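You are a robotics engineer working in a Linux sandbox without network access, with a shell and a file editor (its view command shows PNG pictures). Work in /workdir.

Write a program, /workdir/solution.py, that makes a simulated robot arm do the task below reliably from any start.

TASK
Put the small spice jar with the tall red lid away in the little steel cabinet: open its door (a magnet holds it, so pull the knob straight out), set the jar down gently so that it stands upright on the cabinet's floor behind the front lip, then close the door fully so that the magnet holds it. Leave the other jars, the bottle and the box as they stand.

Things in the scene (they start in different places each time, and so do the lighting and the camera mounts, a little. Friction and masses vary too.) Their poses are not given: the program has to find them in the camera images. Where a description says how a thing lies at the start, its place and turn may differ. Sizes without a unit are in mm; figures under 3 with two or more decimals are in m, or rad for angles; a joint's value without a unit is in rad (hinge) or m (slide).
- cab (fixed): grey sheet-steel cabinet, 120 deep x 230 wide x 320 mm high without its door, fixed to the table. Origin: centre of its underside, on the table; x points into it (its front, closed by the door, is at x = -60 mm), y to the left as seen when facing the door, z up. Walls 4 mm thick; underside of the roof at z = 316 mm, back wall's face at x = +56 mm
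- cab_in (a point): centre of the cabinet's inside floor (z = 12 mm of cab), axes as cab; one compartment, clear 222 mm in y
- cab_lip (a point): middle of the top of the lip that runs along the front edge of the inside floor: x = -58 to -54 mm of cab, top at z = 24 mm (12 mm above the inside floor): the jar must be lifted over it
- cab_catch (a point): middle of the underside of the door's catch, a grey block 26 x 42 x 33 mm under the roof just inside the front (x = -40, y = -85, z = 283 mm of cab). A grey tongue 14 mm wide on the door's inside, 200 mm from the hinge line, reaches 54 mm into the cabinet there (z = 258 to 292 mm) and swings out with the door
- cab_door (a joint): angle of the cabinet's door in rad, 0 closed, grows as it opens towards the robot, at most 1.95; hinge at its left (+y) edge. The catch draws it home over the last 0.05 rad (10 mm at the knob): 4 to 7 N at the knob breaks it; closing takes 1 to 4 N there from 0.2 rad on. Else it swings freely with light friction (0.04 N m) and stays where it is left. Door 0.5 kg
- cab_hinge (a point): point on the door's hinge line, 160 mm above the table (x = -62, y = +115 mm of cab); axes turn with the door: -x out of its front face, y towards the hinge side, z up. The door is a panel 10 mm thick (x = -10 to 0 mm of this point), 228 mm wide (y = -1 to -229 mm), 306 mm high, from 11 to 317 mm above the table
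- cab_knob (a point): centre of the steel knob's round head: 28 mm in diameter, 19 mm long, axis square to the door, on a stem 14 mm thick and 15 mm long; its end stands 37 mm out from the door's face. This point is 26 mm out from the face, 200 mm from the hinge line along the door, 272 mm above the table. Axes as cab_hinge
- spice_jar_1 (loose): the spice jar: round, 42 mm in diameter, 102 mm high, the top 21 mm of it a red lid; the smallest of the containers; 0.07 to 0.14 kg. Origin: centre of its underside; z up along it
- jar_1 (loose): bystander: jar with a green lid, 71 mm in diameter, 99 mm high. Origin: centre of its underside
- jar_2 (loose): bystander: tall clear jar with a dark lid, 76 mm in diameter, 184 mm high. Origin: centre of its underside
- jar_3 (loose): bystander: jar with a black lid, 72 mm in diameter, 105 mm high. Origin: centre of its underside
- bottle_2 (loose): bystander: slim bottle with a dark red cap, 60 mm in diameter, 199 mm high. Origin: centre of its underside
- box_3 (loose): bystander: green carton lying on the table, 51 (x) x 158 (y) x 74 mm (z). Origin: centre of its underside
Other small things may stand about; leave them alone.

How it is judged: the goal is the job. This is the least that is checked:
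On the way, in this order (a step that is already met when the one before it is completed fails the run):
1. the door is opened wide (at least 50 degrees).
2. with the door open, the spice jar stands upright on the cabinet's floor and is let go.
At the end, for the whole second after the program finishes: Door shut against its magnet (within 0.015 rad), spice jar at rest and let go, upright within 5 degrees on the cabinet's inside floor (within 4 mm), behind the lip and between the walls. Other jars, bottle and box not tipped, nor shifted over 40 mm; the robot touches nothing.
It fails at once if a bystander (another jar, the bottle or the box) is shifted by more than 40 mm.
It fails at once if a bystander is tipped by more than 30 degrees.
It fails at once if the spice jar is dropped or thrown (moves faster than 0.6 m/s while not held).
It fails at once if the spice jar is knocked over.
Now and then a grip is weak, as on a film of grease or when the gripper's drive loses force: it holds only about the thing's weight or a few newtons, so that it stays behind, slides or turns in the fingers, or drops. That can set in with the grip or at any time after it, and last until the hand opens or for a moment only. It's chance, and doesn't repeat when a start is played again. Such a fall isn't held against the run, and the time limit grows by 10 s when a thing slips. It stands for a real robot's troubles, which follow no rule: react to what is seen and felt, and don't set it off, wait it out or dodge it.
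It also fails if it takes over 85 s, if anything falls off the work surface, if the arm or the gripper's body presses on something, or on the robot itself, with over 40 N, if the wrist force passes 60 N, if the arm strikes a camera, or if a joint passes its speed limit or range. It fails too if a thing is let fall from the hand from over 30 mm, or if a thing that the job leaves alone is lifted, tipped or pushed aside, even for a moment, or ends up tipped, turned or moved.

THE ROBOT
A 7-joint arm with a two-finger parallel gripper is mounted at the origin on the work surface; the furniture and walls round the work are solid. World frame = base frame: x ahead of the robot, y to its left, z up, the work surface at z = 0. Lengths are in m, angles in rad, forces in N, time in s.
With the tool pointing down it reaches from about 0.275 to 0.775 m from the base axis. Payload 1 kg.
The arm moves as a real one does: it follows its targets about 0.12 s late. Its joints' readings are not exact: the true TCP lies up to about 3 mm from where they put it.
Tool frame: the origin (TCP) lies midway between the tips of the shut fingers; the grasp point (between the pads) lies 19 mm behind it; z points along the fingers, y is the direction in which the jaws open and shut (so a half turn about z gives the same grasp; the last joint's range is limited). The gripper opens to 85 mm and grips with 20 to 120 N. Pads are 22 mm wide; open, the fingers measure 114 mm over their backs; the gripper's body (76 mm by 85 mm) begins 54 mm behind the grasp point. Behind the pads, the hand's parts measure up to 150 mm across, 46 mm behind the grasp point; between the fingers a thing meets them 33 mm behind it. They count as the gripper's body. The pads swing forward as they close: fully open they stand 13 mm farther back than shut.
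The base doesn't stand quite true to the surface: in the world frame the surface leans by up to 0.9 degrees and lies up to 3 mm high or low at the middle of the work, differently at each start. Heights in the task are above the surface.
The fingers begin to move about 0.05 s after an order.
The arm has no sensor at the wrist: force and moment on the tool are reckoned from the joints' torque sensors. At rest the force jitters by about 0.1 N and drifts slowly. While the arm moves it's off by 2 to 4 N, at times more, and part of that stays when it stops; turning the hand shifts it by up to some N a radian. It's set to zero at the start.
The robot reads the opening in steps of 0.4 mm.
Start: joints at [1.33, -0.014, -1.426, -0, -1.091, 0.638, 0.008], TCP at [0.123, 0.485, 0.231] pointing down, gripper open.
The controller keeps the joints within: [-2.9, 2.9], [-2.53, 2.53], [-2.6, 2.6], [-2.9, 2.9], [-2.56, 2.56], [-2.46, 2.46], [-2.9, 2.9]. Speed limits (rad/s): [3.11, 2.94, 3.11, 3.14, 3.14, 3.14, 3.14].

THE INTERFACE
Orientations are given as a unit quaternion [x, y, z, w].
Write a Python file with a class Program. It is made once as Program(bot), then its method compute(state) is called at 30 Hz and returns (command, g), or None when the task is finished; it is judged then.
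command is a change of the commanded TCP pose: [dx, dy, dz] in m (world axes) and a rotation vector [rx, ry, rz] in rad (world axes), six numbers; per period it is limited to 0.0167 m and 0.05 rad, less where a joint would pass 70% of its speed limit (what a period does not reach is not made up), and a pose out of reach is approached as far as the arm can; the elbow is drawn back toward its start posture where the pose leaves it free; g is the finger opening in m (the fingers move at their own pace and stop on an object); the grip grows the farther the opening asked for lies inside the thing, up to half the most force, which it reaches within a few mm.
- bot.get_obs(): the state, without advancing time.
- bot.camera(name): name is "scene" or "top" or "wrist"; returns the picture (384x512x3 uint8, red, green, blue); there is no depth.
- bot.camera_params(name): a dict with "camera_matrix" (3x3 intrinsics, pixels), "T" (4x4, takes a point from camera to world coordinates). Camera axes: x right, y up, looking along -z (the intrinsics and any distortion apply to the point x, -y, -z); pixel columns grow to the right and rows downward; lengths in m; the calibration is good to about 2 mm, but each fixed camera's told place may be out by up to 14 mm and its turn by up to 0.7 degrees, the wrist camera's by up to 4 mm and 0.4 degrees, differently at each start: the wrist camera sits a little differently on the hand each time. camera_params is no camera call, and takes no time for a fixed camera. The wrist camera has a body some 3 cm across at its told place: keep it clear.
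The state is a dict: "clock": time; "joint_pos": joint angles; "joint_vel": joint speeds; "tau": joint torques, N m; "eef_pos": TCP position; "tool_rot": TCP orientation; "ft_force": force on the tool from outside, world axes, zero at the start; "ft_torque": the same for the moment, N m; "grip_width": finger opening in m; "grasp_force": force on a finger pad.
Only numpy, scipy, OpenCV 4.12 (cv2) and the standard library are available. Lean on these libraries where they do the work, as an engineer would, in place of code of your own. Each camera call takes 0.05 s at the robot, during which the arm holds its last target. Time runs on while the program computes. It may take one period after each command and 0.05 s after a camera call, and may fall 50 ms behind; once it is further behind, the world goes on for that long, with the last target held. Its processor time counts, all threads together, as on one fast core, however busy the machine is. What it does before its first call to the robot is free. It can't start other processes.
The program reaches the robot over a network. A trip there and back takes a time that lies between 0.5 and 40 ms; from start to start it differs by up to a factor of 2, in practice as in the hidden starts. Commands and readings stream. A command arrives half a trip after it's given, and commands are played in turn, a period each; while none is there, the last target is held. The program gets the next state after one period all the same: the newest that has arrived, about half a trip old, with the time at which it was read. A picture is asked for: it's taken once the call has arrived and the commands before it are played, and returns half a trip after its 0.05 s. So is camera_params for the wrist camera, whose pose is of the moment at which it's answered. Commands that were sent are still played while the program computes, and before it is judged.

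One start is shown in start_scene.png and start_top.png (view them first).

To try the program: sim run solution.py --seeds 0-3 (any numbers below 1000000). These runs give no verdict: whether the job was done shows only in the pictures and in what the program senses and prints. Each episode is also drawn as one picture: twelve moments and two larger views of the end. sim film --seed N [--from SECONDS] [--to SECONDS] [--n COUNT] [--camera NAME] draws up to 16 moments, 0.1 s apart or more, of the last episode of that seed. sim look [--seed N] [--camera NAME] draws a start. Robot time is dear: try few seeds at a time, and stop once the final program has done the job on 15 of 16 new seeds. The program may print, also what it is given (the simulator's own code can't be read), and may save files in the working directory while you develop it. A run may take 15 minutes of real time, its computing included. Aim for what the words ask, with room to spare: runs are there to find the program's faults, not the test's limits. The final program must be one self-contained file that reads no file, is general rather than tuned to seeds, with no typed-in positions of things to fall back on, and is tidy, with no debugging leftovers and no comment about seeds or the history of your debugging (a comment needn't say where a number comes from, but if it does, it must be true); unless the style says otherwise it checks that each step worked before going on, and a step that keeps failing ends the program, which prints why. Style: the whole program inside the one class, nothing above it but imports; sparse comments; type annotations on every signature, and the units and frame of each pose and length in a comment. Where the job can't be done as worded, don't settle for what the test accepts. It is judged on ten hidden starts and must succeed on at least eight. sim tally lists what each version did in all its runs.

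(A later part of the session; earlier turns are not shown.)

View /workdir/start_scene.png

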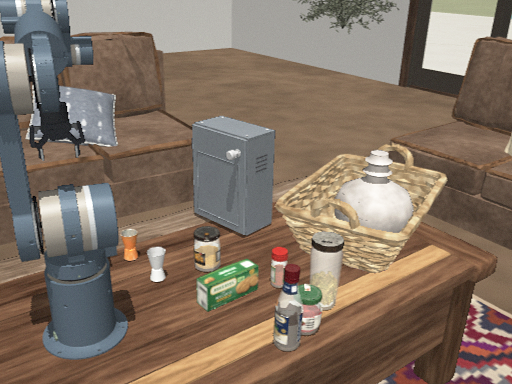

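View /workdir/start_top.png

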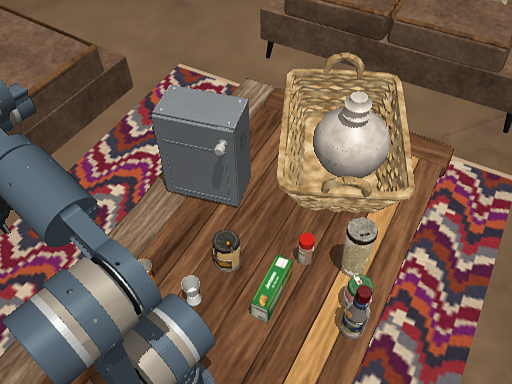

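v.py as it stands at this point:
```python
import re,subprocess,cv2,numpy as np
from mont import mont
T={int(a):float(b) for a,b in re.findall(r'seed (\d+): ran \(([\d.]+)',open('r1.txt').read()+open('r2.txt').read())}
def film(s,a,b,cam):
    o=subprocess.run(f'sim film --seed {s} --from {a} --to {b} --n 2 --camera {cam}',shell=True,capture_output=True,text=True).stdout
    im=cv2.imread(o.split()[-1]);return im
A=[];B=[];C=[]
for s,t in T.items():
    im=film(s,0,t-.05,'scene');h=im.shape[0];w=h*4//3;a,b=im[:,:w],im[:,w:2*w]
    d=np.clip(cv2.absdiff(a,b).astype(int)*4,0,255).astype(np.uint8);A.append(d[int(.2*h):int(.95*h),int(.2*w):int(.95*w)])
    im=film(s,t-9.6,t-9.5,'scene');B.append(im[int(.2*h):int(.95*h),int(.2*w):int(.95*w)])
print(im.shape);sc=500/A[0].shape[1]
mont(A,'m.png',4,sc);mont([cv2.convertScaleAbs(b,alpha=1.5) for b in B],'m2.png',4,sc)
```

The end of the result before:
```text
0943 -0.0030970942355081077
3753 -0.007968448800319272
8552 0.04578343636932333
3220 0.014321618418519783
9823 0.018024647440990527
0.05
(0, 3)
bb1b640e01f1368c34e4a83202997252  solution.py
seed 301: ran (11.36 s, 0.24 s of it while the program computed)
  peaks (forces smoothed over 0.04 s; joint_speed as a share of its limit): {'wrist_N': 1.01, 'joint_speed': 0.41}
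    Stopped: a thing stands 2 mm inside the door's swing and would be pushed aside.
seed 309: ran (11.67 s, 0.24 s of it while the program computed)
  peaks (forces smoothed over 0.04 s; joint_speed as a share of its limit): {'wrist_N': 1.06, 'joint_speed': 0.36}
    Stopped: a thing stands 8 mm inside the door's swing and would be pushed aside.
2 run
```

```bash
cd /workdir; sim run solution.py --seeds 304 | grep -v drawn; sed -n '86,200p' solution.py; sed -n '/def stereo_points/,$p' solution.py; wc -l solution.py; python3 - <<'E'
import ast
t=ast.parse(open('/workdir/solution.py').read())
print([type(n).__name__ for n in t.body])
print([n.name for n in ast.walk(t) if isinstance(n,ast.FunctionDef) and (n.returns is None or any(a.annotation is None and a.arg!='self' for a in n.args.args))])
E
```

```text
seed 304: ran (51.61 s, 0.25 s of it while the program computed)
  peaks (forces smoothed over 0.04 s; joint_speed as a share of its limit): {'wrist_N': 20.85, 'joint_speed': 0.53}
  printed:
    Done: the jar stands in the cabinet and the door is shut.
1 run

    # The job

    def run(self) -> Steps:
        overview = self.snap("top")
        self.cab = self.find_cabinet(overview)
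        jar = self.find_jar(overview)
        yield from self.inspect_cabinet()
        room = yield from self.inspect_swing()
        shut = yield from self.inspect_door(0.0)
        angle = yield from self.open_door(shut, pace=1.6 if room > 0.01 else 3.2)
        yield from self.stow_jar(jar)
        yield from self.close_door(angle, shut)
        print("Done: the jar stands in the cabinet and the door is shut.")

    def inspect_cabinet(self) -> Steps:
        """Refines the cabinet's pose with the wrist camera."""
        yield from self.move(self.pos + 0.15 * self.UP, self.rot)
        views = []
        for spot in ([-0.21, -0.01, 0.38], [-0.19, -0.09, 0.37], [-0.23, -0.05, 0.40]):  # TCP [cab]
            yield from self.reach(self.to_world(spot), self.hand(self.cab[3], self.JAR_PITCH))
            views.append(self.snap("wrist"))
            if len(views) > 1:
                cab, agreement = self.fit_cabinet(views[-2:], self.cab)
                if agreement > 0.6:
                    self.cab = cab
                    return
        raise RuntimeError("the wrist pictures do not match the cabinet's outline")

    def inspect_swing(self) -> Steps:
        """Makes sure that the door can open without pushing anything; returns the room it has."""
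        for _ in range(2):
            views = yield from self.survey(self.to_world([-0.15, -0.07, 0.0]))
            room = self.swing_room(self.tops(self.surface_points(views)))
            if room > -0.001:
                return room
        raise RuntimeError(f"a thing stands {-1000 * room:.0f} mm inside the door's swing and would be pushed aside")

    def inspect_door(self, expected: float) -> Steps:
        """Hovers above the knob and returns the door's angle."""
        self.opening = self.AJAR
        expected = float(np.clip(expected, 0.0, self.DOOR_OPEN))
        for guess in [expected] + sorted((0.3, 0.95, 1.6), key=lambda a: abs(a - expected)):
            yield from self.reach(*self.knob_pose(guess, 0.11))
            angle = self.measure_door(self.snap("wrist"), guess)
            if angle is not None:
                return angle
        raise RuntimeError("the door and its knob are not to be seen")

    def open_door(self, angle: float, pace: float) -> Steps:
        """Pulls the door open from the given angle and returns the angle it is left at."""
        for _ in range(self.TRIES):
            yield from self.move(*self.knob_pose(angle, 0.11))
            yield from self.move(*self.knob_pose(angle, 0.02))
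            yield from self.reach(*self.knob_pose(angle, 0.0))
            if (yield from self.grip(self.KNOB_WIDTH)):
                angle = yield from self.pull_door(angle, pace)
            yield from self.release()
            yield from self.move(self.pos - self.rot.apply([0, 0, 0.05]), self.rot)
            angle = yield from self.inspect_door(angle)
            if angle > self.DOOR_ENOUGH:
                return angle
            print(f"The door is only at {angle:.2f} rad; gripping the knob again.")
        raise RuntimeError("the door does not open")

    def pull_door(self, start: float, pace: float) -> Steps:
        """Leads the knob round the hinge at `pace` s/rad; returns the door's likely angle."""
        free = max(start, 0.1)
        angles = np.r_[start + (free - start) * self.ease(0.7 if free > start else 0.1),
                       free + (self.DOOR_OPEN - free) * self.ease(1.0 + pace * (self.DOOR_OPEN - free))]
        shift = self.door_axes(start).inv().apply(self.pos - self.knob_pose(start, 0.0)[0])  # [door]
        for angle in angles:
            if self.state["grip_width"] < self.KNOB_WIDTH - 0.007:
                return max(start, angle - 0.15)
            axes = self.door_axes(angle)
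            shift += self.give(axes.inv().apply(self.force() - self.rest_force), 4.0) * [0, 1, 1]
            pos, rot = self.knob_pose(angle, 0.0)
            yield self.command(pos + axes.apply(shift), rot)
            if np.linalg.norm(self.force() - self.rest_force) > 1.5 * self.FORCE_LIMIT:
                return angle
        yield from self.wait(0.2)
        return self.DOOR_OPEN

    def stow_jar(self, jar: np.ndarray) -> Steps:
        """Brings the jar, whose underside is at about `jar`, onto the cabinet's floor."""
        for _ in range(self.TRIES):
            views = yield from self.survey(jar)
            found = self.fit_jar(views, jar * [1, 1, 0])
            if found is None:
                print("The spice jar is not to be seen standing on the table.")
                continue
            jar = found
            obstacles = self.map_obstacles(views, jar)
            yaw, self.grip_height = self.choose_grip(jar, obstacles)
            route = self.choose_route(jar, yaw, obstacles)
            if route is None:
                print("There is no clear way for the hand to take the jar to the cabinet.")
            elif (yield from self.pick(jar, yaw, views)) and (yield from self.carry(route)):
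                yield from self.shelve()
                return
            else:
                print("The jar is not firmly in the hand; putting it down to grip it again.")
                jar = yield from self.put_back(route, obstacles)
        raise RuntimeError(f"the jar could not be fetched in {self.TRIES} tries")

    def survey(self, spot: np.ndarray) -> Steps:
        """Looks down on a spot of the table from three places in a row; returns the pictures."""
        views = []
        for side in (0.09, 0.05, 0.01):
            offset = self.door_axes(0.0).apply([-0.13, side, 0.39])  # TCP from the spot, along the cabinet's axes
            yield from self.reach(spot * [1, 1, 0] + offset, self.hand(self.cab[3], self.SURVEY_PITCH))
            views.append(self.snap("wrist"))
        return views

    def pick(self, jar: np.ndarray, yaw: float, views: list[View]) -> Steps:
    def stereo_points(self, left: View, right: View) -> np.ndarray:
        """Surface points from two wrist pictures taken side by side."""
        size, margin = (512, self.FINGER_ROW), 64  # [px]
        turn_left, turn_right, p_left, p_right, q, _, _ = cv2.stereoRectify(
            left["K"], None, right["K"], None, size, right["R"].T @ left["R"],
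            (right["R"].T @ (left["eye"] - right["eye"])).reshape(3, 1))
        images = []
        for view, turn, p in ((left, turn_left, p_left), (right, turn_right, p_right)):
            maps = cv2.initUndistortRectifyMap(view["K"], None, turn, p, size, cv2.CV_32FC1)
            rectified = cv2.remap(view["image"], *maps, cv2.INTER_LINEAR, borderMode=cv2.BORDER_REPLICATE)
            images.append(cv2.copyMakeBorder(rectified, 0, 0, margin, 0, cv2.BORDER_CONSTANT))
        matcher = cv2.StereoSGBM_create(0, margin, 5, P1=600, P2=2400, disp12MaxDiff=1, uniquenessRatio=12,
                                        speckleWindowSize=80, speckleRange=1, mode=cv2.STEREO_SGBM_MODE_SGBM_3WAY)
        disparity = np.float32(matcher.compute(*images)[:, margin:]) / 16
        valid = disparity > 5

        def cloud(offset: float) -> np.ndarray:
            points = cv2.reprojectImageTo3D(disparity + np.float32(offset), q)[valid]
            return points @ (left["R"] @ turn_left.T).T + left["eye"]

        # Play in the joints shifts all disparities alike; the table top at z = 0 shows by how much.
        heights = cloud(0.0)[:, 2]
        table = np.abs(heights) < 0.035
        points = cloud(-np.median(disparity[valid][table] * heights[table]) / left["eye"][2] if table.any() else 0.0)
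        return points[(points[:, 2] > 0.025) & (points[:, 2] < 0.26)]

    def surface_points(self, views: list[View]) -> np.ndarray:
        """The points above the table on which both stereo pairs of a survey agree."""
        first, second = self.stereo_points(*views[:2]), self.stereo_points(*views[1:])
        tree = cKDTree(second * self.STEREO_WEIGHTS)
        gaps, partners = tree.query(first * self.STEREO_WEIGHTS, k=[12], distance_upper_bound=0.009)
        both = np.isfinite(gaps[:, 0])
        return np.c_[first[both, :2], (first[both, 2] + second[partners[both, 0], 2]) / 2]

    def tops(self, points: np.ndarray) -> np.ndarray:
        """The highest point in each 6 mm cell of the table, without lone specks."""
        points = points[np.argsort(-points[:, 2])]
        cells = np.int64(np.round(points[:, :2] / 0.006)) @ [1000, 1]
        tops = points[np.unique(cells, return_index=True)[1]]
        scaled = tops * self.STEREO_WEIGHTS
        return tops[cKDTree(scaled).query_ball_point(scaled, 0.014, return_length=True) > 5]

    def map_obstacles(self, views: list[View], jar: np.ndarray) -> np.ndarray:
        """Solid columns under all that stands round the jar, plus the cabinet's front and door."""
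        points = self.surface_points(views)
        distance = np.linalg.norm(points[:, :2] - jar[:2], axis=1)
        own = distance < np.interp(points[:, 2], (0.060, 0.065, 0.12, 0.15), (0.055, 0.036, 0.036, 0.026))  # and fringe
        tops = self.tops(points[~own & (distance < 0.35)])
        columns = np.vstack([tops - depth * self.UP for depth in np.arange(0, 0.24, 0.02)])
        heights = np.linspace(0.017, 0.317, 16)
        front = list(product([-0.06], np.linspace(-0.115, 0.115, 13), heights))  # [cab]
        panel = list(product([0.0], np.linspace(-0.229, 0.0, 12), heights))  # [door]
        tongue = list(product((0.027, 0.054), (-0.207, -0.193), (0.258, 0.275, 0.292)))  # [door]
        cabinet = self.to_world(np.vstack([front, self.on_door(panel + tongue, self.DOOR_ENOUGH)]))
        return np.vstack([columns[columns[:, 2] > 0.02], cabinet])
720 solution.py
['ImportFrom', 'ImportFrom', 'ImportFrom', 'Import', 'Import', 'ImportFrom', 'ImportFrom', 'ImportFrom', 'ClassDef']
[]
```

```bash
cd /workdir; sed -i 's/# Play in the joints shifts all disparities alike; the table top at z = 0 shows by how much./# Offset the disparities so that the table top comes out at z = 0./' solution.py; md5sum solution.py; sim run solution.py --seeds 400-407 > r1.txt; sim run solution.py --seeds 408-415 > r2.txt; cat r1.txt r2.txt | grep -v -e drawn -e printed: | sed 's/peaks.*limit)://'; python3 v.py
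```

View /workdir/m.png

View /workdir/m2.png

```text
cedeace555ff9919d9d5d33ad1e6751e  solution.py
seed 400: ran (54.4 s, 0.28 s of it while the program computed)
   {'wrist_N': 20.67, 'joint_speed': 0.58}
    Done: the jar stands in the cabinet and the door is shut.
seed 401: ran (51.69 s, 0.25 s of it while the program computed)
   {'wrist_N': 20.09, 'joint_speed': 0.6}
    Done: the jar stands in the cabinet and the door is shut.
seed 402: ran (50.93 s, 0.28 s of it while the program computed)
   {'wrist_N': 16.73, 'joint_speed': 0.53}
    Done: the jar stands in the cabinet and the door is shut.
seed 403: ran (51.23 s, 0.28 s of it while the program computed)
   {'wrist_N': 19.65, 'joint_speed': 0.57}
    Done: the jar stands in the cabinet and the door is shut.
seed 404: ran (50.61 s, 0.29 s of it while the program computed)
   {'wrist_N': 24.7, 'joint_speed': 0.48}
    Done: the jar stands in the cabinet and the door is shut.
seed 405: ran (51.59 s, 0.28 s of it while the program computed)
   {'wrist_N': 17.81, 'joint_speed': 0.56}
    Done: the jar stands in the cabinet and the door is shut.
seed 406: ran (51.02 s, 0.32 s of it while the program computed)
   {'wrist_N': 16.91, 'joint_speed': 0.47}
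    Done: the jar stands in the cabinet and the door is shut.
seed 407: ran (55.61 s, 0.25 s of it while the program computed)
   {'wrist_N': 18.72, 'joint_speed': 0.49}
    The door is still 0.008 rad open; pushing it again.
    Done: the jar stands in the cabinet and the door is shut.
8 run
seed 408: ran (66.08 s, 0.3 s of it while the program computed)
   {'wrist_N': 23.19, 'joint_speed': 0.43}
    The door is still 0.010 rad open; pushing it again.
    The door is still 0.008 rad open; pushing it again.
    The door is still 0.010 rad open; pushing it again.
    The door is still 0.010 rad open; pushing it again.
    Stopped: the door does not shut.
seed 409: ran (50.82 s, 0.28 s of it while the program computed)
   {'wrist_N': 22.23, 'joint_speed': 0.49}
    Done: the jar stands in the cabinet and the door is shut.
seed 410: ran (50.09 s, 0.22 s of it while the program computed)
   {'wrist_N': 20.97, 'joint_speed': 0.39}
    Done: the jar stands in the cabinet and the door is shut.
seed 411: ran (60.54 s, 0.38 s of it while the program computed)
   {'wrist_N': 20.27, 'joint_speed': 0.54}
    The jar is not firmly in the hand; putting it down to grip it again.
    Done: the jar stands in the cabinet and the door is shut.
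seed 412: ran (51.43 s, 0.24 s of it while the program computed)
   {'wrist_N': 23.08, 'joint_speed': 0.5}
    Done: the jar stands in the cabinet and the door is shut.
seed 413: ran (52.02 s, 0.33 s of it while the program computed)
   {'wrist_N': 22.43, 'joint_speed': 0.45}
    Done: the jar stands in the cabinet and the door is shut.
seed 414: ran (70.9 s, 0.61 s of it while the program computed)
   {'wrist_N': 25.09, 'joint_speed': 0.51}
    The jar is not firmly in the hand; putting it down to grip it again.
    The jar is not firmly in the hand; putting it down to grip it again.
    Done: the jar stands in the cabinet and the door is shut.
seed 415: ran (51.08 s, 0.29 s of it while the program computed)
   {'wrist_N': 24.75, 'joint_speed': 0.49}
    Done: the jar stands in the cabinet and the door is shut.
8 run
(450, 1200, 3)
```

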